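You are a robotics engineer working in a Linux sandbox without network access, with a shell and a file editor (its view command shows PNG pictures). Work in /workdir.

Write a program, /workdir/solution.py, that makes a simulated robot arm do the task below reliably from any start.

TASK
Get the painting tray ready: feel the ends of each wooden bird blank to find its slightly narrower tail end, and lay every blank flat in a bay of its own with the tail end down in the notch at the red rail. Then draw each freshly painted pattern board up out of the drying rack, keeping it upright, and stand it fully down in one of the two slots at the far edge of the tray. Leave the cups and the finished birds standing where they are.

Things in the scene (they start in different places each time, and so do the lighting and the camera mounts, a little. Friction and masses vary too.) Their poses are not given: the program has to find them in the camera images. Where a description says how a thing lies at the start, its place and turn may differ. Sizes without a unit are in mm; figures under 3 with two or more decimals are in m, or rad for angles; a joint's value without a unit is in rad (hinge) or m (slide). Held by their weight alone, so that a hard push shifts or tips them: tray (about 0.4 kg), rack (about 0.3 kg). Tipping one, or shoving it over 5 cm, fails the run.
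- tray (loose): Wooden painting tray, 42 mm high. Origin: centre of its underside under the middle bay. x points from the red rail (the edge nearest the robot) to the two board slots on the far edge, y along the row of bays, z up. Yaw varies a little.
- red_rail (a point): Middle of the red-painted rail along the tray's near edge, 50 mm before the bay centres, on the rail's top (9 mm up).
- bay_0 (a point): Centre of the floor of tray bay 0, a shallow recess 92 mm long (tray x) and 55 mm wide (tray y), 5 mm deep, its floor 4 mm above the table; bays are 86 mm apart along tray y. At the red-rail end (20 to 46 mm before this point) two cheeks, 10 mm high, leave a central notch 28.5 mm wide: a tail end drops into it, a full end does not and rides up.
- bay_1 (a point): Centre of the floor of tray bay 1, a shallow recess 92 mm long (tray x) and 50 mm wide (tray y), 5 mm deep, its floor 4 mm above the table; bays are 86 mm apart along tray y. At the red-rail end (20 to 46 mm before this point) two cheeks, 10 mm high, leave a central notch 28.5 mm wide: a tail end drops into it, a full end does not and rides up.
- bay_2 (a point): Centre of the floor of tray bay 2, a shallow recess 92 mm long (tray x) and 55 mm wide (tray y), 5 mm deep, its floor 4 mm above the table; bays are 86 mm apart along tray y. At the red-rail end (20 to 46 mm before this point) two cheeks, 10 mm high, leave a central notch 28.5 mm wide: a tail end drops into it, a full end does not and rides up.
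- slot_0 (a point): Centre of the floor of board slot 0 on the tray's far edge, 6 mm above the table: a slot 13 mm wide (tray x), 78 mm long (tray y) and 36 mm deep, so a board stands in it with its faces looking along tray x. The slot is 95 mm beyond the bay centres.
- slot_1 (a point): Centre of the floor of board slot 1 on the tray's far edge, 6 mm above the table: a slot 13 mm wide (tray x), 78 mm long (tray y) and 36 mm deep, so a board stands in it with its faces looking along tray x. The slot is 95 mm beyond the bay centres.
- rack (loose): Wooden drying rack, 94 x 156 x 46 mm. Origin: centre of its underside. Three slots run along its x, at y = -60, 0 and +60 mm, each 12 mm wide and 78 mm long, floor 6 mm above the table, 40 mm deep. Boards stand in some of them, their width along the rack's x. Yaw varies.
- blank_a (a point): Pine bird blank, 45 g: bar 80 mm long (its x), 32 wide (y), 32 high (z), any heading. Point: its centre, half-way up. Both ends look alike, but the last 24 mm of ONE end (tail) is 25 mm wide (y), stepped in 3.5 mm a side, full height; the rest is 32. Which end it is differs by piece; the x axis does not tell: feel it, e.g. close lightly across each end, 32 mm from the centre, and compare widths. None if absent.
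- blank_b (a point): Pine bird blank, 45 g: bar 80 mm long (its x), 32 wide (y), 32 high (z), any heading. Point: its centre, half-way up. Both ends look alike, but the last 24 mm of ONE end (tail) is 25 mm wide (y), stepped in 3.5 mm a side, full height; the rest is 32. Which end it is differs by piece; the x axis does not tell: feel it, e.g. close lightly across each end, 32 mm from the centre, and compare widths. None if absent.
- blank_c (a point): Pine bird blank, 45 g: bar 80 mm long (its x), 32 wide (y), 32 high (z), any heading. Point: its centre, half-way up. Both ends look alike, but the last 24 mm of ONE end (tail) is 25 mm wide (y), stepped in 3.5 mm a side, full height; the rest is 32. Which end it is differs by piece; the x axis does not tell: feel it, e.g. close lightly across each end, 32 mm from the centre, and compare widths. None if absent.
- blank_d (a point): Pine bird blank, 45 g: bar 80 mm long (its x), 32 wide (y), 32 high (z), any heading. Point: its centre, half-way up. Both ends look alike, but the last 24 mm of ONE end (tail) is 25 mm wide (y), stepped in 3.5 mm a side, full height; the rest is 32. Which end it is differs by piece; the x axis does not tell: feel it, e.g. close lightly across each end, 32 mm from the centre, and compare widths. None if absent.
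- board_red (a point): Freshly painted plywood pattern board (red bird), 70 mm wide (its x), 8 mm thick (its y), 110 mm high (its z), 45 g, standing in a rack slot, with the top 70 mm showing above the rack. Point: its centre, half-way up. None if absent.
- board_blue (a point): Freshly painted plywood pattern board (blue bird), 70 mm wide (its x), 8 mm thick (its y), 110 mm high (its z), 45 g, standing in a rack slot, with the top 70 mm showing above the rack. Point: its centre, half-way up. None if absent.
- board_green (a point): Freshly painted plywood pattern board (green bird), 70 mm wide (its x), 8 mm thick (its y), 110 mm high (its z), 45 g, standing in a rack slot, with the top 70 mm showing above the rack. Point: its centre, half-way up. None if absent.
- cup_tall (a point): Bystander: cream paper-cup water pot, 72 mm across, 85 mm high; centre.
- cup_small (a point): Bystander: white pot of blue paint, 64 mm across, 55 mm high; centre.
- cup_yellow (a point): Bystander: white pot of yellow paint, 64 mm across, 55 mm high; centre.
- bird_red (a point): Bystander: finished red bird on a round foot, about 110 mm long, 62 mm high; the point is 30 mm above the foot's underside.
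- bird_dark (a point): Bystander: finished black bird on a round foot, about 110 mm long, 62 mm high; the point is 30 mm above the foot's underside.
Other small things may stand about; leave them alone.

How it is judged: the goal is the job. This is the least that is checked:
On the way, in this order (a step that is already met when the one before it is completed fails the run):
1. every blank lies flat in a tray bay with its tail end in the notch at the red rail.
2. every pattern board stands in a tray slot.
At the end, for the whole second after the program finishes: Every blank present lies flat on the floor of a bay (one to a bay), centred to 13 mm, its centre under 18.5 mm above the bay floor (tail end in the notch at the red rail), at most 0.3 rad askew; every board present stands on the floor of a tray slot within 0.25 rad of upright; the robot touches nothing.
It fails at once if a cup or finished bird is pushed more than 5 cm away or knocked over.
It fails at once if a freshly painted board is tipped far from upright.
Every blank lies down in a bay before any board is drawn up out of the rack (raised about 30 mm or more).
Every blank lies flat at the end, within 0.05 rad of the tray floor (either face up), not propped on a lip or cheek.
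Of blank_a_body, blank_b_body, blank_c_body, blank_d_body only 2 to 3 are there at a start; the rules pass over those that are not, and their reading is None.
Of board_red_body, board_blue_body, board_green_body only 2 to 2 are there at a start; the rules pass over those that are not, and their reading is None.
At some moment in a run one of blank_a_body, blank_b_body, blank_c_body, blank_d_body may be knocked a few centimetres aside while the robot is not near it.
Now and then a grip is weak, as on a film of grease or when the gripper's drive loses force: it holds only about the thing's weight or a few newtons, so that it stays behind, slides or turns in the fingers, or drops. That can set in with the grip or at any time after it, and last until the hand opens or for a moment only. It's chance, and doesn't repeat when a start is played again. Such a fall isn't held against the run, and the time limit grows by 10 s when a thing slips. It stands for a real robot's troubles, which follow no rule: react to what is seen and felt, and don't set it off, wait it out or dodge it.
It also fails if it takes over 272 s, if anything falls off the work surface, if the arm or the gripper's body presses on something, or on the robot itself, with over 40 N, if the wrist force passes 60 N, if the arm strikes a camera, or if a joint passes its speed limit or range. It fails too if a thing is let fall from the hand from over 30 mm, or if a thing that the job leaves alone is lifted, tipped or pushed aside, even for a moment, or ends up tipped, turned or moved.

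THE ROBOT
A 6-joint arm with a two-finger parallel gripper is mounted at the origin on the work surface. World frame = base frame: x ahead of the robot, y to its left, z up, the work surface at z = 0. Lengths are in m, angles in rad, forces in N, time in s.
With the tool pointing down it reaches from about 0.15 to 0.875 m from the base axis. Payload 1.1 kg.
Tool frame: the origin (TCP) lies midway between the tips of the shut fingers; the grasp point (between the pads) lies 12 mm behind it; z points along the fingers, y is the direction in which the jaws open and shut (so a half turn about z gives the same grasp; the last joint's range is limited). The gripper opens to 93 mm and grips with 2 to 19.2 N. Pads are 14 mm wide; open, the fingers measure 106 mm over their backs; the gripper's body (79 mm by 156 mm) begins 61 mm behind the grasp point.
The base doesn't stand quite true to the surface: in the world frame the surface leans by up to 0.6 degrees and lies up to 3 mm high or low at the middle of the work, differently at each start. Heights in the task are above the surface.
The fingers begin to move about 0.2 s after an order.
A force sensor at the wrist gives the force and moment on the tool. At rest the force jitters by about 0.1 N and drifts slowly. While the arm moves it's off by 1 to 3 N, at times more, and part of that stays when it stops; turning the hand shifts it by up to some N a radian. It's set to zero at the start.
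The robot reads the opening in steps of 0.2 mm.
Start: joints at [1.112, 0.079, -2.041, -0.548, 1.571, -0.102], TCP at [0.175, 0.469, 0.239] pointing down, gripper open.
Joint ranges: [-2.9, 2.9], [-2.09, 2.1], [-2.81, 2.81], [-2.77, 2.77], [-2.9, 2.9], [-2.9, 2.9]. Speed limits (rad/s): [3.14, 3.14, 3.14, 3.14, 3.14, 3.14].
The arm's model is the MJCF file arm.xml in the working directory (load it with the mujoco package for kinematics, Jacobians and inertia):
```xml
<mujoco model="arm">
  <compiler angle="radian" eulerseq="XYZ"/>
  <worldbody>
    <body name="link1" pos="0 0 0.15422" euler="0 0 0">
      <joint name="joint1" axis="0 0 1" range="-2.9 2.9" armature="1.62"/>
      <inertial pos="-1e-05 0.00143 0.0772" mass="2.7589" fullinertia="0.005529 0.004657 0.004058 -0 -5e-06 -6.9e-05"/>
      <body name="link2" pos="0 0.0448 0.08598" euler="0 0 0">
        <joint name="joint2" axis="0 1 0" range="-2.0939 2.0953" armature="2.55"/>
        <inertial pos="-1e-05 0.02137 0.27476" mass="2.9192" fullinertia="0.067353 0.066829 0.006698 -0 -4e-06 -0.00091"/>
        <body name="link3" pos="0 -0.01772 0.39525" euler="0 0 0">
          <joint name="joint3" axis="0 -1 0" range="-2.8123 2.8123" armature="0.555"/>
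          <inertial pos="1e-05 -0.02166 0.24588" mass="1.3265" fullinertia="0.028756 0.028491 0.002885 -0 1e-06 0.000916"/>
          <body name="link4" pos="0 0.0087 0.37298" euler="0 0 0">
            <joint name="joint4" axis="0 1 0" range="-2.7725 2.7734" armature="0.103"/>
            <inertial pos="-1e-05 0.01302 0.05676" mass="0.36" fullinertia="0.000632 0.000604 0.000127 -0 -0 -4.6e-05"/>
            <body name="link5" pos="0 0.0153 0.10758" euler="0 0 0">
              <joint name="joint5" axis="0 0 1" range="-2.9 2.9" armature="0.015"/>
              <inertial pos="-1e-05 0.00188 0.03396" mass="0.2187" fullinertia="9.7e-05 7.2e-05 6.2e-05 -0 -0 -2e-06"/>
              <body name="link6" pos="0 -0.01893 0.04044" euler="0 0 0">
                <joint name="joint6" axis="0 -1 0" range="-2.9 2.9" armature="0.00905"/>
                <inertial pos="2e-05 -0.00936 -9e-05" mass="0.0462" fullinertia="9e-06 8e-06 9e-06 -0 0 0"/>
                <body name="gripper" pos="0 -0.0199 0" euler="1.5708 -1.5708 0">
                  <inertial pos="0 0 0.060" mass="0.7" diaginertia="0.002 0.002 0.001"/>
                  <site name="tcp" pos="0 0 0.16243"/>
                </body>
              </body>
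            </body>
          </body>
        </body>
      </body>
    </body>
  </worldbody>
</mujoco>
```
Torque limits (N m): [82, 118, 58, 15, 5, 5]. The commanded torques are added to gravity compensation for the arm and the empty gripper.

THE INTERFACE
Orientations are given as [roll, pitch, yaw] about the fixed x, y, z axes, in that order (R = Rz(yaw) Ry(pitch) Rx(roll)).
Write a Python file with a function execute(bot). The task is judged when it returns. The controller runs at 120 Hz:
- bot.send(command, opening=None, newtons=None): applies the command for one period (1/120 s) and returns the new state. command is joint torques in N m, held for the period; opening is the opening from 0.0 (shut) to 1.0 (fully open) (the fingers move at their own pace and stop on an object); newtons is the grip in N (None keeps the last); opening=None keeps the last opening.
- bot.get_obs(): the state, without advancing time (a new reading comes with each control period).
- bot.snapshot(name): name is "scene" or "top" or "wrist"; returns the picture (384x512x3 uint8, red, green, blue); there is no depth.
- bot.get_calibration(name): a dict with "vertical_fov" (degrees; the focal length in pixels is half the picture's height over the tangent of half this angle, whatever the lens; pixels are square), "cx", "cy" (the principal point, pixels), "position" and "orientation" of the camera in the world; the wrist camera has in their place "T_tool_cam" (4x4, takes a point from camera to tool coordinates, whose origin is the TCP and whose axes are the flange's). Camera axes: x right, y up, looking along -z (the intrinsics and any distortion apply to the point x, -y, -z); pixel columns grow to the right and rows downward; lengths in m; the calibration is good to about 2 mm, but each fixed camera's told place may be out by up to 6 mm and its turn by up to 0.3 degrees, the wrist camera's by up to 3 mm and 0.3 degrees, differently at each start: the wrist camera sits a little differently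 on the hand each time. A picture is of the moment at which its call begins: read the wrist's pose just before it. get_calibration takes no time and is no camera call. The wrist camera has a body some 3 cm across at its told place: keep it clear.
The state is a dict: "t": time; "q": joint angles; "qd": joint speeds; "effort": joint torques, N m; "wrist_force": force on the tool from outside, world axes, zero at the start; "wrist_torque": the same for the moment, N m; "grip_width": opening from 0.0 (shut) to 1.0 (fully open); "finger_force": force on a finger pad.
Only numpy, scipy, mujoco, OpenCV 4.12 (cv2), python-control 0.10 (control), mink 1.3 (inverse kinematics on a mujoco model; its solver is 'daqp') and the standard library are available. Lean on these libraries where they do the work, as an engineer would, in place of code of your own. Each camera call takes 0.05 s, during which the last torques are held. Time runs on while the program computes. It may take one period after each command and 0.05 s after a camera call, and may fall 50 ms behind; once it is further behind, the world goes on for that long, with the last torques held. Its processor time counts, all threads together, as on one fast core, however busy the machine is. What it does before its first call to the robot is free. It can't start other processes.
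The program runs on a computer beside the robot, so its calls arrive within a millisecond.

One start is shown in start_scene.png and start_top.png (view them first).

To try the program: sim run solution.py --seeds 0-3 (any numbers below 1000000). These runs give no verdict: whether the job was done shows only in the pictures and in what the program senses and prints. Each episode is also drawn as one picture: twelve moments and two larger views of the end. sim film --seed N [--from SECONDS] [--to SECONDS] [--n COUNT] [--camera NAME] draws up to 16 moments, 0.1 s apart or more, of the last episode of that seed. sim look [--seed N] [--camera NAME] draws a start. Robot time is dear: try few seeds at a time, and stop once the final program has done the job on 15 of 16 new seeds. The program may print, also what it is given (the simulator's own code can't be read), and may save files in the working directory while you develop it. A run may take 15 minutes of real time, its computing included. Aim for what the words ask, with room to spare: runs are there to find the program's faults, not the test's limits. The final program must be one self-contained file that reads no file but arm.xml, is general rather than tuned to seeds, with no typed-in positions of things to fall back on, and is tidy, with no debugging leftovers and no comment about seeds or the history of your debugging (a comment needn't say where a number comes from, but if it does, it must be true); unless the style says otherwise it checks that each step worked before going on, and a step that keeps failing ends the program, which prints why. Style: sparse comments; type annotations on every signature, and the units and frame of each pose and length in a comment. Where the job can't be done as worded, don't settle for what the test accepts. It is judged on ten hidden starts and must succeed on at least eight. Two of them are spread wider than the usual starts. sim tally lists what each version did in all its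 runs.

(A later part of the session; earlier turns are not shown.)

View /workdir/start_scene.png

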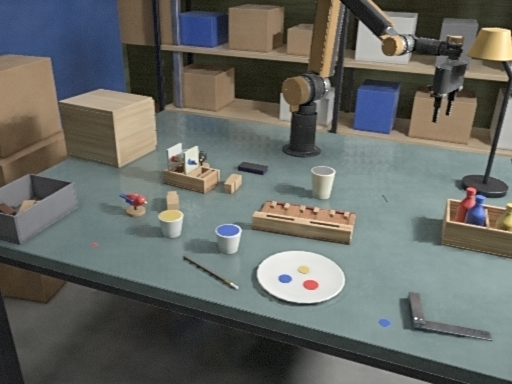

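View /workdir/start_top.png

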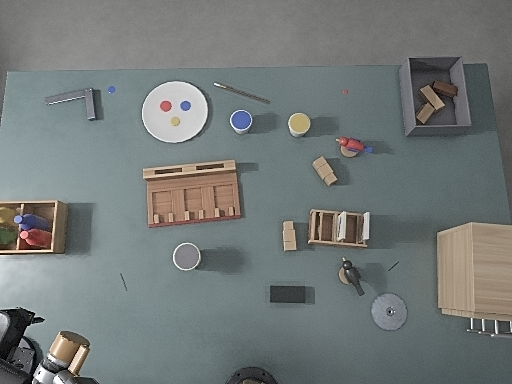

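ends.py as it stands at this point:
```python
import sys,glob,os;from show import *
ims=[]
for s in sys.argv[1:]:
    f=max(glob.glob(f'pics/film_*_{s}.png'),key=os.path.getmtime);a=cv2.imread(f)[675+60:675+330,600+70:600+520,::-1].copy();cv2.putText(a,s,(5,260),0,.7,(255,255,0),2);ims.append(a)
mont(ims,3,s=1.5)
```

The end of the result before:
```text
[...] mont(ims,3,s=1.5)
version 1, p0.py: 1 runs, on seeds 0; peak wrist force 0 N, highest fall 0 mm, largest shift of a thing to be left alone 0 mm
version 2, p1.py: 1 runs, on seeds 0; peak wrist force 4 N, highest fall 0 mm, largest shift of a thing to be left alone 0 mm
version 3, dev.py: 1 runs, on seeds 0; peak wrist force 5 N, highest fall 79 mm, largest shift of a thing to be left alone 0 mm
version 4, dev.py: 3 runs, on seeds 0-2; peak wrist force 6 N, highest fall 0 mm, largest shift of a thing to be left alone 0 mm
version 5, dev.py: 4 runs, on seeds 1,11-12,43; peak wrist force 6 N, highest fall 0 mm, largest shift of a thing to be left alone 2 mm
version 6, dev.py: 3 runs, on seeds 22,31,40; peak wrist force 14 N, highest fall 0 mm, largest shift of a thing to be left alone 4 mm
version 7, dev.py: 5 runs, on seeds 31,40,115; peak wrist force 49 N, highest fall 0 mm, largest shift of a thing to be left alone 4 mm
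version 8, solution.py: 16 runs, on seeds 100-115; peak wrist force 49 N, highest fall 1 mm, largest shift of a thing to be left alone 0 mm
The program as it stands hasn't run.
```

```bash
cd /workdir && sed -n 355,620p solution.py
```

```bash
cd /workdir && sed -n 620,868p solution.py
```

```text
    @property
    def place(self) -> Array:
        return self.pose[:3, 3]


# ---------------------------------------------------------------- vision

def sample(image: Array, pixels: Array) -> Array:
    """Interpolate an image at a 2-D array of (column, row) pairs; 0 beyond its border."""
    return cv2.remap(image, pixels.astype(np.float32), None, cv2.INTER_LINEAR)


class View:
    """One picture. `carrier` is the base-frame pose of the tool, or of a fixed camera itself."""

    def __init__(self, image: Array, calibration: dict, carrier: Array, on_wrist: bool) -> None:
        self.carrier, self.on_wrist = carrier, on_wrist
        self.focal = image.shape[0] / 2 / np.tan(np.radians(calibration["vertical_fov"]) / 2)
        self.centre = np.array([calibration["cx"], calibration["cy"]])
        rgb = image.astype(np.float32)
        self.edges = cv2.GaussianBlur(np.dstack([2 * (rgb[..., 0] - rgb[..., 1]), rgb[..., 1]]), (0, 0), 0.6)
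        smooth = cv2.GaussianBlur(rgb, (0, 0), 0.8)
        log = np.log(smooth + 8)
        # log(red / green) over the table's: about 0.1 for white or grey, 0.27 for pine, 0.4 for the tray.
        self.warmth = log[..., 0] - log[..., 1]
        self.warmth -= np.percentile(self.warmth[::4, ::4], 15)
        table = np.abs(self.warmth) < 0.04
        self.blueness = log[..., 2] - log[..., 1]
        self.blueness -= np.median(self.blueness[table])
        self.light = smooth[..., 1] / np.median(smooth[table, 1])
        self.tint = cv2.cvtColor(smooth, cv2.COLOR_RGB2HSV)[..., 0].copy()  # degrees; glare leaves it alone
        self.usable = np.zeros(image.shape[:2], np.float32)
        self.usable[4:-4, 4:-4] = 1.0

    def project(self, points: Array) -> Array:
        """Pixels of points given in the camera's frame."""
        return self.centre + self.focal * points[..., :2] * [1, -1] / -points[..., 2:]

    def hide_hand(self, mount: Array, gap: float) -> None:
        """Mask the hand, given the camera's pose in the tool frame and the jaw opening (m)."""
        # Finger tip, root and carriage: tool-frame half length, thickness and z range, m.
        parts = ((0.009, 0.008, -0.036, 0.002), (0.013, 0.015, -0.07, -0.033), (0.016, 0.04, -0.09, -0.063))
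        for side, (half, thickness, *z) in product((-1, 1), parts):
            ys = side * (gap / 2 - 0.001), side * (gap / 2 + thickness)
            corners = self.project(apply(np.linalg.inv(mount), list(product((-half, half), ys, z))))
            cv2.fillConvexPoly(self.usable, cv2.convexHull(corners.astype(np.int32)), 0.0)
        self.usable[-24:] = 0.0
        self.usable = cv2.erode(self.usable, np.ones((7, 7)))

    def wood(self, reddest: float = 0.62) -> Array:
        """0 to 1 for wood colours up to the warmth `reddest`."""
        soft = np.clip((self.warmth - 0.14) / 0.06, 0, 1) * np.clip((reddest - self.warmth) / 0.03 + 0.5, 0, 1)
        return soft * (self.blueness > -0.44) * self.usable

    def clutter(self) -> Array:
        """1 where something other than the table shows."""
        return (np.abs(self.warmth) > 0.085).astype(np.float32)

    def obstacles(self) -> Array:
        """Like clutter, for close views: wood tints the shadows round it, and dark things count."""
        shadow = (self.light < 0.95) & (self.blueness < -0.025) & (self.warmth > 0) & (self.warmth < 0.135)
        return np.maximum(self.clutter() * ~shadow, self.light < 0.35)


class Eyes:
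    """Takes pictures and fits the things' models to them."""

    # Expected errors, x, y, z (m), roll, pitch, yaw (rad), in the camera's and the table's own frames.
    MOUNT_SLACK = (0.002, 0.002, 0.002, 0.004, 0.004, 0.004)
    TABLE_SLACK = (0.0, 0.0, 0.006, 0.008, 0.008, 0.0)

    def __init__(self, arm: Arm) -> None:
        self.arm = arm
        self.calibration = {name: arm.bot.get_calibration(name) for name in ("top", "wrist")}
        self.mount = np.array(self.calibration["wrist"]["T_tool_cam"])  # camera in the tool frame

    def snap(self, name: str = "wrist") -> View:
        self.arm.rest()
        calibration, tool = self.calibration[name], self.arm.tool_in_base()
        image = self.arm.bot.snapshot(name)
        if name == "top":
            return View(image, calibration, pose(*calibration["position"], *calibration["orientation"]), False)
        view = View(image, calibration, tool, True)
        view.hide_hand(self.mount, self.arm.gap())
        return view

    def look_down(self, target: Array, yaw: float, z: float, ahead: float = 0.0) -> View:
        """Picture with the TCP at height z and the camera over `target`, or `ahead` (m) past it."""
        offset = apply(pose(roll=np.pi, yaw=yaw), self.mount[:3, 3] - [ahead, 0.0, 0.0])
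        place = np.r_[target[:2] - offset[:2], z]
        self.arm.travel(place, yaw)
        return self.snap()

    def camera(self, view: View) -> Array:
        """Pose of the camera that took the picture."""
        return relative(self.arm.table, view.carrier @ self.mount if view.on_wrist else view.carrier)

    def read(self, view: View, image: Array, points: Array) -> Array:
        """Values of `image` at a lattice of points."""
        return sample(image, view.project(apply(np.linalg.inv(self.camera(view)), points)))

    def match(self, view: View, thing: Thing, reach: int) -> tuple[Array, Array, Array, float]:
        """Seek each model edge point within `reach` pixels: points, normals, pixels found, support."""
        to_camera = relative(self.camera(view), thing.pose)
        points, beside, steps = thing.shape.edges(np.linalg.inv(to_camera)[:3, 3], view.focal)
        pixels = view.project(apply(to_camera, points))
        normals = view.project(apply(to_camera, beside)) - pixels
        normals /= np.linalg.norm(normals, axis=1, keepdims=True)
        offsets = np.arange(-reach - 1, reach + 1.1, 0.5)
        lines = pixels[:, None] + offsets[:, None] * normals[:, None]
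        profile = sample(view.edges, lines)
        strength = np.maximum((profile[:, 2:] - profile[:, :-2]) * steps[:, None], 0).sum(axis=2)
        offsets, rows = offsets[1:-1], np.arange(len(points))
        best = (strength * np.exp(-0.5 * (offsets / reach) ** 2))[:, 1:-1].argmax(axis=1) + 1
        left, peak, right = (strength[rows, best + k] for k in (-1, 0, 1))
        shift = offsets[best] + 0.25 * (right - left) / np.maximum(2 * peak - left - right, 1e-6)
        seen = sample(view.usable, lines).min(axis=1) > 0.5
        found = seen & (peak > 7) & (peak >= np.maximum(left, right))
        support = (found & (np.abs(shift) < 1.0)).sum() / max(seen.sum(), 20)
        return points[found], normals[found], (pixels + shift[:, None] * normals)[found], support

    def fit(self, pairs: Sequence[tuple[View, Thing]], reaches: Sequence[int] = (6, 3, 2),
            calibrate: bool = False) -> None:
        """Fit the things' poses to wrist views; if `calibrate`, the camera mount and table as well."""
        things = list(dict.fromkeys(thing for _, thing in pairs))
        starts = [self.mount, self.arm.table] + [thing.pose for thing in things]
        slack = np.array([self.MOUNT_SLACK, self.TABLE_SLACK] + [thing.slack for thing in things])
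        slack[:2] *= calibrate
        free = slack > 0

        def poses(x: Array) -> list[Array]:
            change = np.zeros_like(slack)
            change[free] = x * slack[free]
            return [start @ pose(*row) if row.any() else start for start, row in zip(starts, change)]

        def residuals(x: Array, matches: list[tuple]) -> Array:
            mount, table, *placed = poses(x)
            errors = [x]
            for (view, thing), (points, normals, pixels, _) in zip(pairs, matches):
                to_camera = relative(view.carrier @ mount, table @ placed[things.index(thing)])
                errors.append(((view.project(apply(to_camera, points)) - pixels) * normals).sum(axis=1))
            return np.concatenate(errors)

        x = np.zeros(free.sum())
        for reach in reaches:
            matches = [self.match(view, thing, reach) for view, thing in pairs]
            x = least_squares(residuals, x, args=(matches,), loss="cauchy", f_scale=0.25 * reach,
                              max_nfev=10, ftol=1e-4).x
            self.mount, self.arm.table, *placed = poses(x)
            for thing, placed_pose in zip(things, placed):
                thing.pose = placed_pose
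        for thing in things:
            thing.support = np.mean([self.match(view, thing, 2)[3] for view, other in pairs if other is thing])


def find_rectangles(plan: Array, points: Array, size: Sequence[float], rim: float, threshold: float,
                    most: int) -> list[Array]:
    """Poses (z = 0), best first, of rectangles of `size` (m) that stand out from a `rim` (m) round them.

    `plan` holds a value from 0 to 1 for each of the lattice's `points`.
    """
    cell = np.linalg.norm(points[1, 0] - points[0, 0])
    half = np.array(size) / 2
    radius = int((np.linalg.norm(half) + rim) / cell) + 1
    span = np.arange(-radius, radius + 1) * cell
    window, yaws, scores = lattice(span, span, 0.0), np.radians(np.arange(-90, 90, 6)), []
    for yaw in yaws:
        distance = outside(pose(yaw=yaw), -half, half, window)
        inner, ring = distance == 0, (distance > 0) & (distance < rim)
        kernel = (inner / inner.sum() - ring / ring.sum()).astype(np.float32)
        scores.append(cv2.filter2D(plan.astype(np.float32), -1, kernel, borderType=cv2.BORDER_REPLICATE))
    best, turn, found = np.max(scores, axis=0), np.argmax(scores, axis=0), []
    while best.max() > threshold and len(found) < most:
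        index = np.unravel_index(best.argmax(), best.shape)
        found.append(pose(*points[index][:2], yaw=yaws[turn[index]]))
        best[outside(found[-1], -half, half, points) < 0.8 * half.min()] = 0.0
    return found


def filled(plan: Array, points: Array, blank_pose: Array) -> float:
    """Mean of a plan over a blank's footprint, 4 mm in from its edges."""
    half = BLANK_SIZE / 2 - 0.004
    return float(plan[outside(blank_pose, -half, half, points) == 0].mean())


def around(centre: Array, radius: float, cell: float, z: float) -> Array:
    """A square lattice at height z, reaching `radius` (m) from `centre` in steps of `cell` (m)."""
    span = np.arange(-radius, radius, cell)
    return lattice(centre[0] + span, centre[1] + span, z)


def workspace(z: float) -> Array:
    """A 3 mm lattice at height z over the part of the table that is searched."""
    return lattice(np.arange(0.18, 0.87, 0.003), np.arange(-0.63, 0.6, 0.003), z)


# ---------------------------------------------------------------- the job

class Job:
    def __init__(self, bot: Any) -> None:
        self.arm = Arm(bot)
        self.eyes = Eyes(self.arm)
        self.home = self.arm.place.copy(), self.arm.yaw  # out of the top camera's way
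        self.top = self.eyes.snap("top")
        self.tray, self.rack = self.spot_tray_and_rack()
        self.boards: list[Thing] = []
        self.on_tray: list[Thing] = []  # blanks, as last seen
        self.felt_bays: set[float] = set()  # tray y of the bays whose floor a blank was felt to reach
        self.open_spots: list[Array] = []  # where blanks have been put down in the open
        self.tray_tint = 0.0  # degrees

    def run(self) -> None:
        self.calibrate()
        count = self.lay_blanks(FEWEST_BLANKS)
        for board, slot_y in zip(self.boards, SLOT_Y[::-1]):
            self.repeat("standing a board", lambda: self.stand_board(board, slot_y))
        self.lay_blanks(count)
        print(f"Done: {count} blanks laid, {len(self.boards)} boards stood.")

    def report(self, text: str) -> None:
        print(f"{self.arm.state['t']:.0f} s: {text}")

    def repeat(self, name: str, step: Callable[[], None]) -> None:
        for _ in range(MAX_TRIES):
            try:
                return step()
            except Setback as setback:
                self.report(f"{name}: {setback}")
        raise GiveUp(f"{name} failed {MAX_TRIES} times")

    # ------------------------------------------------------------ finding things

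    def off_tray(self, points: Array) -> Array:
        """Plan distance (m) from the tray's outline."""
        return outside(self.tray.pose, TRAY_LOW, TRAY_HIGH, points)

    def off_rack(self, points: Array) -> Array:
        """Plan distance (m) from the rack's outline."""
        return outside(self.rack.pose, -RACK_HALF, RACK_HALF, points)

    def in_work_area(self, points: Array, radius: float) -> Array:
        """Whether points lie within `radius` (m) of the spot midway between tray and rack."""
        return np.linalg.norm(points[..., :2] - (self.tray.place + self.rack.place)[:2] / 2, axis=-1) < radius

    def spot_tray_and_rack(self) -> tuple[Thing, Thing]:
        points = workspace(0.02)
        plan = self.eyes.read(self.top, self.top.wood(reddest=2.0), points)
        trays = find_rectangles(plan, points, np.subtract(TRAY_HIGH, TRAY_LOW), 0.025, 0.5, 1)
        if not trays:
            raise GiveUp("no tray in sight")
        tray = trays[0] @ pose(x=-(TRAY_LOW[0] + TRAY_HIGH[0]) / 2)
        points = workspace(0.04)
        plan = self.eyes.read(self.top, np.maximum(self.top.wood(0.8), 0.6 * self.top.clutter()), points)
        plan *= outside(tray, TRAY_LOW, TRAY_HIGH, points) > 0.015
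        racks = [rack for rack in find_rectangles(plan, points, 2 * RACK_HALF, 0.025, 0.45, 5)
                 if np.hypot(*rack[:2, 3]) < 0.85]
        if not racks:
            raise GiveUp("no rack in sight")
        rack = max(racks, key=self.rack_likeness)
        return Thing(TRAY, tray), Thing(RACK, rack)

    def rack_likeness(self, rack: Array) -> float:
        """High for wood that stands free on every side, unlike a corner of some bigger box."""
        wood, taken = self.top.wood(0.8), np.maximum(self.top.clutter(), 1 - self.top.usable)
        xs, ys = (np.linspace(-half, half, 20) for half in RACK_HALF)
        beyond = np.linspace(0.025, 0.07, 10)
```

```text
        beyond = np.linspace(0.025, 0.07, 10)
        sides = [lattice(sign * (RACK_HALF[0] + beyond), ys, 0.04) for sign in (-1, 1)]
        sides += [lattice(xs, sign * (RACK_HALF[1] + beyond), 0.04) for sign in (-1, 1)]
        hemmed = max(self.eyes.read(self.top, taken, apply(rack, side)).mean() for side in sides)
        return self.eyes.read(self.top, wood, apply(rack, lattice(xs, ys, 0.04))).mean() - 0.6 * hemmed

    def calibrate(self) -> None:
        """Fit tray, rack, table and camera mount together from several sides, then find the boards."""
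        pairs = []
        tray_middle = apply(self.tray.pose, [0.028, 0.0, 0.0])
        for thing, target, turns in ((self.rack, self.rack.place, (0.0, -1.57)),
                                     (self.tray, tray_middle, (-1.57, 0.0, 1.57))):
            yaw = self.arm.easier(target, heading(thing.pose))
            for turn in turns:
                z = SURVEY_Z if turn == 0.0 or thing is self.rack else TRAVEL_Z
                turn = turn if self.arm.can_face(target, yaw + turn) else -turn
                pairs.append((self.eyes.look_down(target, yaw + turn, z, ahead=0.04), thing))
        self.fit_rack_roughly(pairs[:2])
        self.eyes.fit(pairs[2:], (20, 12, 6))
        self.eyes.fit(pairs, (5, 3, 2), calibrate=True)
        for name, thing in (("tray", self.tray), ("rack", self.rack)):
            if thing.support < 0.35:
                raise GiveUp(f"the {name} does not look as expected from close by")
        self.touch_tray()
        self.boards = self.find_boards([view for view, _ in pairs[:2]])

    def find_boards(self, views: Sequence[View]) -> list[Thing]:
        """The boards in the two slots over which every view shows a pale edge, nearest the tray first."""
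        def paleness(board: Thing) -> float:
            edge = apply(board.pose, lattice(np.linspace(-0.03, 0.03, 20), (-0.002, 0.002), BOARD_HEIGHT))
            return sum(self.eyes.read(view, np.float32((view.warmth > 0.06) & (view.light > 1.0)), edge).mean()
                       for view in views)

        options = [Thing(BOARD, self.rack.pose @ pose(0.0, y, SLOT_FLOOR)) for y in RACK_SLOT_Y]
        return sorted(sorted(options, key=paleness)[1:], key=lambda board: self.off_tray(board.place))

    def fit_rack_roughly(self, pairs: Sequence[tuple[View, Thing]]) -> None:
        """The rack's slats repeat, so fit it from several starts along their row and keep the best."""
        trials = [Thing(RACK, self.rack.pose @ pose(y=y)) for y in (0.0, -0.01, 0.01, -0.02, 0.02)]
        for trial in trials:
            self.eyes.fit([(view, trial) for view, _ in pairs], (12, 6, 3))
        self.rack.pose = max(trials, key=lambda trial: trial.support).pose

    def touch_tray(self) -> None:
        """Pictures give only the camera's height over the table; a touch gives the finger tips'."""
        spot = apply(self.tray.pose, [SLOT_X, 0.0, SLOT_TOP])
        self.arm.travel([*spot[:2], TRAVEL_Z], self.arm.easier(spot, self.arm.yaw), gap=0.0)
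        self.arm.move_z(SLOT_TOP + 0.012, limit=BUMP_FORCE)
        if not self.arm.touch_down(SLOT_TOP - 0.012, speed=0.01):
            raise GiveUp("the tray is not where it was seen")
        error = self.arm.tool()[2, 3] - SLOT_TOP
        self.arm.table = self.arm.table @ pose(z=error)
        self.arm.place = self.arm.place - [0.0, 0.0, error]
        self.eyes.mount = pose(z=-error) @ self.eyes.mount

    def fit_board(self, view: View, slot_y: float) -> Thing:
        """The top edge of the board in a rack slot; it may lean, so try a few starts."""
        trials = [Thing(BOARD, self.rack.pose @ pose(0.0, slot_y + lean, SLOT_FLOOR),
                        (0.004, 0.004, 0.0, 0.0, 0.0, 0.03)) for lean in (0.0, -0.006, 0.006)]
        for trial in trials:
            self.eyes.fit([(view, trial)], (7, 3, 2))
        return max(trials, key=lambda trial: trial.support)

    def fit_blank(self, views: Sequence[View], guess: Array, slack: Sequence[float]) -> Thing:
        """Fit a blank near the pose `guess`: either way round, flat or on its side."""
        trials = [Thing(shape, guess @ pose(yaw=turn), slack)
                  for shape in (BLANK, BLANK_ON_SIDE) for turn in (0.0, np.pi)]
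        for trial in trials:
            self.eyes.fit([(view, trial) for view in views])
        # In a bay the cheeks make a tail look wider, so a seated pose is given the benefit of the doubt.
        return max(trials, key=lambda trial: trial.support + 0.03 * (trial.shape is BLANK)
                   + 0.1 * self.looks_seated(trial))

    def clear_of_boards(self, view: View) -> Array:
        """Picture mask that is 0 on the boards, as bare plywood looks like a blank."""
        mask, to_camera = np.ones_like(view.usable), np.linalg.inv(self.eyes.camera(view))
        for board in self.boards:
            outline = view.project(apply(to_camera @ board.pose, BOARD.points))
            cv2.fillConvexPoly(mask, cv2.convexHull(outline.astype(np.int32)), 0.0)
        return cv2.erode(mask, np.ones((5, 5)))

    def pine(self, view: View, points: Array) -> Array:
        """Plan of the wood that is neither the rack nor the tray, whose body is redder than pine."""
        edge = outside(self.tray.pose, (SLOT_X - 0.016, TRAY_LOW[1]), TRAY_HIGH, points)
        yellower = self.eyes.read(view, np.float32((view.tint > self.tray_tint + 3) & (view.tint < 60)), points)
        plan = self.eyes.read(view, view.wood(0.5) * self.clear_of_boards(view), points)
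        plan *= np.maximum(yellower, self.off_tray(points) > 0.015)
        return plan * (edge > 0.003) * (self.off_rack(points) > 0.003)

    def blanks_on_tray(self) -> list[Thing]:
        """Look at the tray from two places, update its pose and return the blanks on or against it."""
        views = [self.eyes.look_down(apply(self.tray.pose, [0.0, y, 0.0]), heading(self.tray.pose),
                                     TRAVEL_Z + 0.01, ahead=0.05) for y in (-0.04, 0.04)]
        self.eyes.fit([(view, self.tray) for view in views], (10, 5, 3, 2))
        strip = apply(self.tray.pose, lattice(np.linspace(0.05, 0.075, 9), np.linspace(-0.12, 0.12, 40), 0.009))
        self.tray_tint = float(np.median(self.eyes.read(views[0], views[0].tint, strip)))
        points = around(self.tray.place, 0.2, 0.002, BAY_FLOOR + BLANK_WIDTH)
        plan = np.minimum(*(self.pine(view, points) for view in views))
        seats = [self.tray.pose @ pose(SEAT_X, y) for y in BAY_Y]
        guesses = [seat for seat in seats if filled(plan, points, seat) > 0.5]
        guesses += [guess for guess in find_rectangles(plan, points, BLANK_SIZE, 0.012, 0.35, 5)
                    if self.off_tray(guess[:3, 3]) < 0.02]
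        fits = [self.fit_blank(views, pose(z=BAY_FLOOR) @ guess, LOOSE) for guess in guesses]
        blanks: list[Thing] = []
        for fit in sorted(fits, key=lambda fit: (self.is_seated(fit), fit.support), reverse=True):
            apart = all(np.linalg.norm(fit.place[:2] - other.place[:2]) > 0.025 for other in blanks)
            if apart and fit.support > 0.35:
                blanks.append(fit)
        return blanks

    def blanks_on_table(self) -> list[Array]:
        """Rough poses from the top camera, nearest the tray first."""
        self.arm.travel(*self.home)
        self.top = self.eyes.snap("top")
        points = workspace(0.025)
        wood = self.eyes.read(self.top, self.top.wood(reddest=0.37) * self.clear_of_boards(self.top), points)
        red = self.eyes.read(self.top, self.top.warmth, points) > 0.45
        plan = wood * (self.off_tray(points) > 0.006) * (self.off_rack(points) > 0.008)
        guesses = [guess for guess in find_rectangles(plan, points, BLANK_SIZE, 0.014, 0.45, 20)
                   if self.in_work_area(guess[:3, 3], 0.4) and np.hypot(*guess[:2, 3]) < 0.82
                   and filled(wood, points, guess) > 0.72 and filled(red, points, guess) < 0.15]
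        return sorted(guesses, key=lambda guess: self.off_tray(guess[:3, 3]))

    def touches_tray(self, blank_pose: Array) -> bool:
        return bool(self.off_tray(apply(blank_pose, BLANK.points)).min() == 0)

    def inspect(self, guess: Array) -> tuple[Thing, View] | None:
        """Fit the unseated blank nearest a rough pose from straight above, if there is one."""
        place = guess[:3, 3]
        view = self.eyes.look_down(place, self.arm.easier(place, heading(guess)), TRAVEL_Z)
        points = around(place, 0.11, 0.0015, BLANK_WIDTH)
        options = find_rectangles(self.pine(view, points), points, BLANK_SIZE, 0.012, 0.4, 3)
        for option in sorted(options, key=lambda option: np.linalg.norm(option[:2, 3] - place[:2])):
            if self.touches_tray(option):
                blank = self.fit_blank([view], pose(z=BAY_FLOOR) @ option, LOOSE)
                blank.pose[2, 3] = max(blank.place[2], BAY_FLOOR)
            else:
                blank = self.fit_blank([view], option, ON_TABLE)
            laid = any(np.linalg.norm(blank.place[:2] - other.place[:2]) < 0.035
                       for other in self.on_tray if self.is_seated(other))
            if blank.support > 0.4 and not laid:
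                return blank, view
        return None

    def is_seated(self, blank: Thing) -> bool:
        """Whether a blank looks seated, or is still where one was felt to reach a bay's floor."""
        local = relative(self.tray.pose, blank.pose)
        return self.looks_seated(blank) or (abs(np.sin(heading(local))) < 0.06 and any(
            np.hypot(local[0, 3] - SEAT_X, local[1, 3] - y) < 0.003 for y in self.felt_bays))

    def looks_seated(self, blank: Thing) -> bool:
        """Whether a blank's pose puts it on a bay's floor with its tail in the notch."""
        local = relative(self.tray.pose, blank.pose)
        tail_y = apply(local, [-FEEL_X, 0.0, 0.0])[1]
        bay_y, half_width = min(zip(BAY_Y, BAY_HALF_WIDTH), key=lambda bay: abs(bay[0] - tail_y))
        head = apply(local, lattice([BLANK_LENGTH / 2], (-BLANK_WIDTH / 2, BLANK_WIDTH / 2), 0.0))[0]
        head_in_bay = (np.abs(head[:, :2] - [0.0, bay_y]) < np.add([BAY_HALF_LENGTH, half_width], 0.001)).all()
        return bool(blank.shape is BLANK and abs(heading(local)) < 0.2 and abs(tail_y - bay_y) < 0.0035
                    and head_in_bay and local[0, 3] > -0.006 and local[2, 3] < BAY_FLOOR + 0.0024)

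    # ------------------------------------------------------------ gripping
    # `width` is the held thing's size between the pads and `gap` a jaw opening, both in m.

    def reach_for(self, grasp: Array, gap: float, pitch: float = 0.0) -> None:
        """Lower the open fingers astride `grasp`, a level pose at the height of a blank's underside."""
        self.arm.travel([*grasp[:2, 3], TRAVEL_Z], heading(grasp), gap, pitch)
        z = grasp[2, 3] + BLANK_GRIP_Z
        self.arm.hold(0.2)
        if not (self.arm.move_z(z + 0.025, speed=0.25, limit=BUMP_FORCE)
                and self.arm.move_z(z, speed=0.06, limit=TOUCH_FORCE + 1)):
            raise Setback("something is in the way of the hand")

    def grip(self, width: float) -> None:
        """Close lightly, so that the thing can line up with the pads, then squeeze."""
        self.arm.jaws(0.0, FEEL_FORCE)
        if abs(self.arm.jaws(0.0) - width) > 0.0045:
            self.release(width)
            raise Setback("the fingers did not close on it squarely")

    def release(self, width: float) -> None:
        self.arm.jaws(min(max(width, self.arm.gap()) + 0.013, JAW_TRAVEL))

    def lost(self, width: float) -> bool:
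        return self.arm.gap() < width - 0.005

    def lift(self, z: float, width: float) -> None:
        """Raise the held thing to TCP height z; if the grip fails, take it straight back down."""
        start = self.arm.place[2]
        if self.arm.move_z(z, speed=0.3, limit=BUMP_FORCE,
                           until=lambda: self.arm.state["finger_force"] < GRIP_FORCE / 2):
            return
        if not self.lost(width):
            self.arm.move_z(min(start + 0.004, self.arm.place[2]), speed=0.25, limit=BUMP_FORCE,
                            until=lambda: self.lost(width))
        if not self.lost(width):
            self.arm.touch_down(start)
        self.release(width)
        raise Setback("the grip gave way while lifting")

    def lower_into(self, target: Array, shifts: Sequence[Sequence[float]], floor: float, enough: float,
                   width: float) -> bool:
        """Lower the held thing at `target`, trying `shifts` until the TCP gets below z = `enough`.

        `floor` is the TCP height expected when it is fully down. True if it was felt to land.
        """
        for shift in (None, *shifts):
            if self.lost(width):
                break
            if shift is not None:
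                self.arm.move([*apply(target, [*shift, 0.0])[:2], self.arm.place[2] + 0.005], speed=0.08)
            landed = self.arm.place[2] > floor + 0.02 and self.arm.touch_down(floor + 0.006, speed=0.04)
            landed = landed or self.arm.touch_down(floor - 0.003)
            if self.arm.place[2] < enough:
                return landed and not self.lost(width)
        return False

    # ------------------------------------------------------------ blanks

    def lay_blanks(self, expected: int) -> int:
        """Work until a fresh look shows every blank, and at least `expected`, seated. Returns how many."""
        looked_in_vain = False
        for _ in range(4 * MAX_TRIES):
            self.on_tray = self.blanks_on_tray()
            strays = [blank.pose for blank in self.on_tray if not self.is_seated(blank)]
            seated = len(self.on_tray) - len(strays)
            guesses = strays + self.blanks_on_table()
            target = next(filter(None, map(self.inspect, guesses)), None)
            if target is not None:
                if not self.touches_tray(target[0].pose):
                    expected = max(expected, seated + 1)
                try:
                    self.work_on_blank(*target)
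                except Setback as setback:
                    self.report(f"laying a blank: {setback}")
            elif seated >= expected and (looked_in_vain or not guesses):
                return seated
            looked_in_vain = target is None
        raise GiveUp(f"only {seated} of {expected} blanks could be found and seated")

    def work_on_blank(self, blank: Thing, view: View) -> None:
        """Feel a blank and lay it, or else bring it into a position from which that can be done."""
        frame = levelled(blank.pose)
        stations = [frame @ pose(x=x) for x in (-FEEL_X, 0.0, FEEL_X)]
        crowding = max(self.crowding(view, blank, station, BLANK_GAP) for station in stations)
        cramped = crowding > 0.1 or self.back_off(view, blank).any()
        if cramped or self.touches_tray(frame) or not self.arm.can_face(blank.place, heading(frame)):
            return self.move_into_open(blank, view)
        self.reach_for(stations[0], BLANK_GAP)
        widths = [self.feel(station) for station in (stations[0], stations[2])]
```

```bash
cd /workdir && sim run solution.py --seeds 116-120
```

```text
seed 116: ran (141.12 s, 5.45 s of it while the program computed)
  peaks (forces smoothed over 0.04 s; joint_speed as a share of its limit): {'wrist_N': 4.19, 'joint_speed': 0.7}
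  printed:
    21 s: moving a blank into the open
    40 s: a blank's ends feel 25.1 and 31.9 mm wide
    60 s: a blank's ends feel 24.8 and 31.9 mm wide
    72 s: moving a blank into the open
    97 s: a blank's ends feel 24.8 and 31.9 mm wide
    Done: 3 blanks laid, 2 boards stood.
seed 117: ran (107.9 s, 3.62 s of it while the program computed)
  peaks (forces smoothed over 0.04 s; joint_speed as a share of its limit): {'wrist_N': 3.8, 'joint_speed': 0.71}
  printed:
    21 s: moving a blank into the open
    43 s: a blank's ends feel 24.8 and 31.9 mm wide
    63 s: a blank's ends feel 24.8 and 31.9 mm wide
    Done: 2 blanks laid, 2 boards stood.
seed 118: ran (115.49 s, 4.45 s of it while the program computed)
  peaks (forces smoothed over 0.04 s; joint_speed as a share of its limit): {'wrist_N': 3.71, 'joint_speed': 0.7}
  printed:
    26 s: a blank's ends feel 24.8 and 31.9 mm wide
    39 s: moving a blank into the open
    61 s: a blank's ends feel 24.8 and 31.9 mm wide
    Done: 2 blanks laid, 2 boards stood.
seed 119: ran (111.69 s, 4.11 s of it while the program computed)
  peaks (forces smoothed over 0.04 s; joint_speed as a share of its limit): {'wrist_N': 3.83, 'joint_speed': 0.7}
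  printed:
    26 s: a blank's ends feel 25.1 and 31.9 mm wide
    43 s: a blank's ends feel 24.8 and 31.9 mm wide
    66 s: a blank's ends feel 24.8 and 31.9 mm wide
    Done: 3 blanks laid, 2 boards stood.
seed 120: ran (108.13 s, 3.78 s of it while the program computed)
  peaks (forces smoothed over 0.04 s; joint_speed as a share of its limit): {'wrist_N': 4.73, 'joint_speed': 0.7}
  printed:
    28 s: a blank's ends feel 24.8 and 31.9 mm wide
    40 s: moving a blank into the open
    63 s: a blank's ends feel 25.1 and 31.9 mm wide
    Done: 2 blanks laid, 2 boards stood.
seed 116 drawn, picture: /workdir/pics/film_39_116.png
seed 117 drawn, picture: /workdir/pics/film_39_117.png
seed 118 drawn, picture: /workdir/pics/film_39_118.png
seed 119 drawn, picture: /workdir/pics/film_39_119.png
seed 120 drawn, picture: /workdir/pics/film_39_120.png
5 run
```

```bash
cd /workdir && python ends.py 116 117 118 119 120
```

View /workdir/m.png

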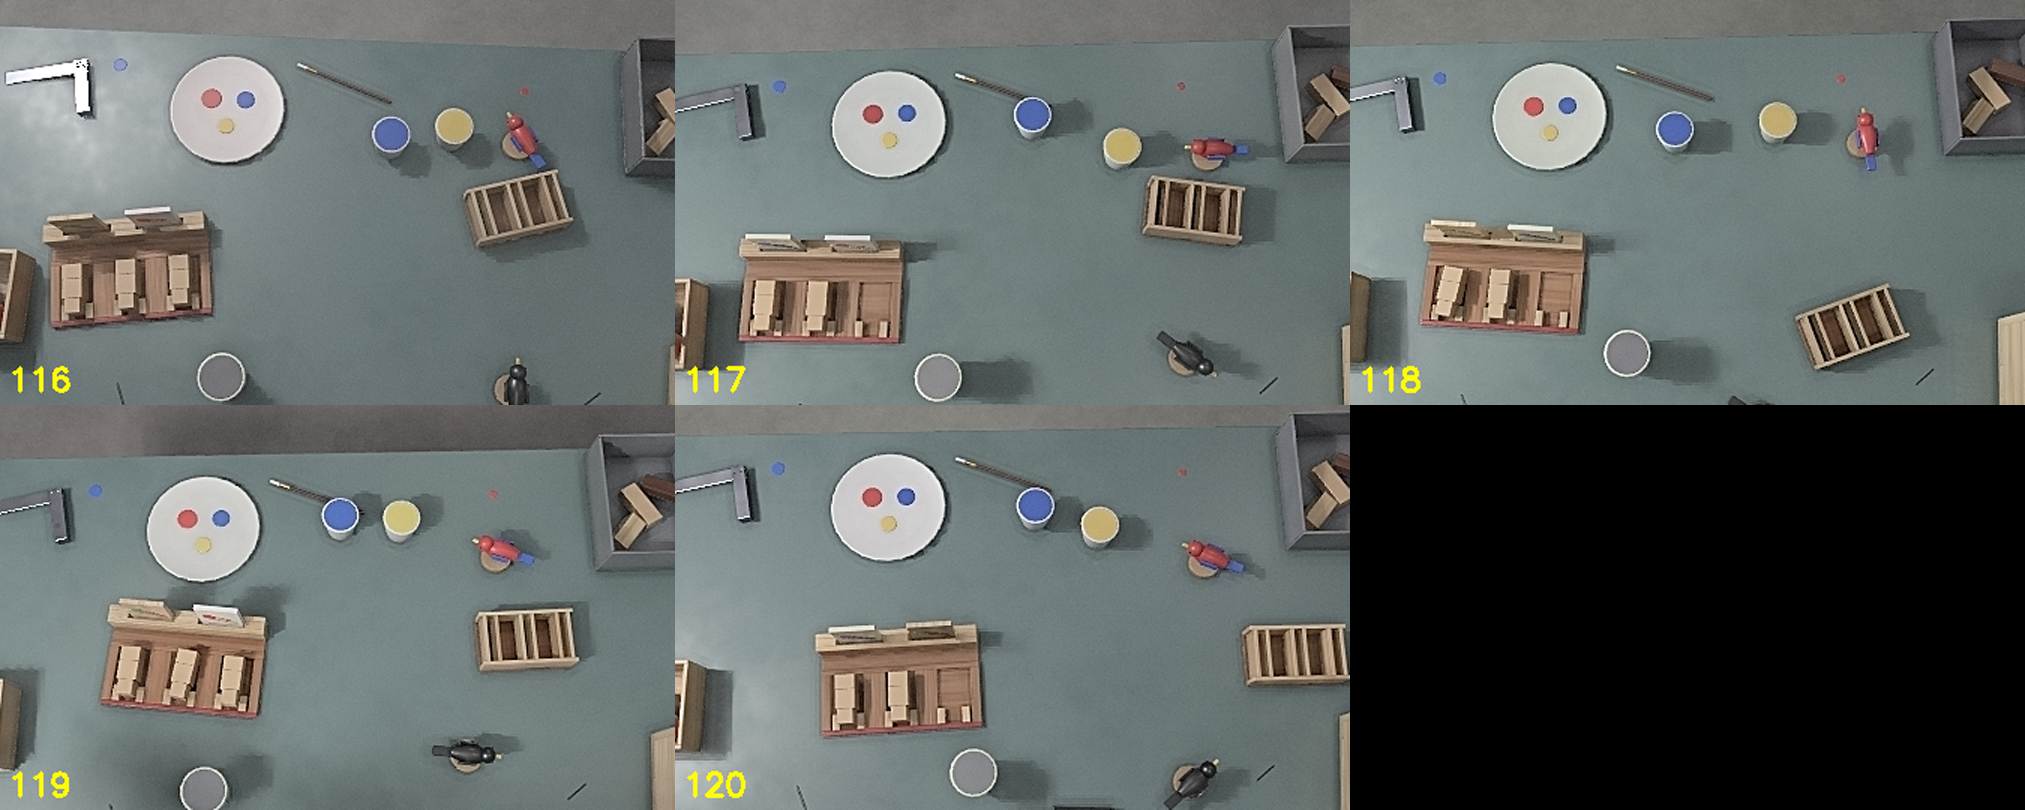

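```bash
cd /workdir && sim run solution.py --seeds 121-125; python ends.py 121 122 123 124 125
```

View /workdir/m.png

```text
seed 121: ran (139.54 s, 5.44 s of it while the program computed)
  peaks (forces smoothed over 0.04 s; joint_speed as a share of its limit): {'wrist_N': 4.52, 'joint_speed': 0.7}
  printed:
    26 s: a blank's ends feel 24.8 and 31.9 mm wide
    28 s: laying a blank: the grip gave way while lifting
    39 s: a blank's ends feel 24.8 and 31.9 mm wide
    59 s: a blank's ends feel 25.1 and 31.9 mm wide
    72 s: moving a blank into the open
    97 s: a blank's ends feel 24.8 and 31.9 mm wide
    Done: 3 blanks laid, 2 boards stood.
seed 122: ran (87.66 s, 3.06 s of it while the program computed)
  peaks (forces smoothed over 0.04 s; joint_speed as a share of its limit): {'wrist_N': 4.31, 'joint_speed': 0.7}
  printed:
    26 s: a blank's ends feel 24.8 and 31.9 mm wide
    44 s: a blank's ends feel 24.8 and 31.9 mm wide
    Done: 2 blanks laid, 2 boards stood.
seed 123: ran (103.36 s, 3.52 s of it while the program computed)
  peaks (forces smoothed over 0.04 s; joint_speed as a share of its limit): {'wrist_N': 4.23, 'joint_speed': 0.7}
  printed:
    21 s: moving a blank into the open
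    40 s: a blank's ends feel 24.8 and 31.9 mm wide
    59 s: a blank's ends feel 24.8 and 31.9 mm wide
    Done: 2 blanks laid, 2 boards stood.
seed 124: ran (122.52 s, 4.92 s of it while the program computed)
  peaks (forces smoothed over 0.04 s; joint_speed as a share of its limit): {'wrist_N': 4.57, 'joint_speed': 0.7}
  printed:
    26 s: a blank's ends feel 25.1 and 31.9 mm wide
    45 s: a blank's ends feel 24.8 and 31.9 mm wide
    63 s: a blank's ends feel 24.8 and 31.9 mm wide
    65 s: laying a blank: the grip gave way while lifting
    78 s: a blank's ends feel 24.8 and 31.9 mm wide
    Done: 3 blanks laid, 2 boards stood.
seed 125: ran (114.67 s, 3.99 s of it while the program computed)
  peaks (forces smoothed over 0.04 s; joint_speed as a share of its limit): {'wrist_N': 4.06, 'joint_speed': 0.7}
  printed:
    28 s: a blank's ends feel 24.8 and 31.9 mm wide
    50 s: a blank's ends feel 24.8 and 31.9 mm wide
    70 s: a blank's ends feel 24.8 and 31.9 mm wide
    Done: 3 blanks laid, 2 boards stood.
seed 121 drawn, picture: /workdir/pics/film_44_121.png
seed 122 drawn, picture: /workdir/pics/film_44_122.png
seed 123 drawn, picture: /workdir/pics/film_44_123.png
seed 124 drawn, picture: /workdir/pics/film_44_124.png
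seed 125 drawn, picture: /workdir/pics/film_44_125.png
5 run
```

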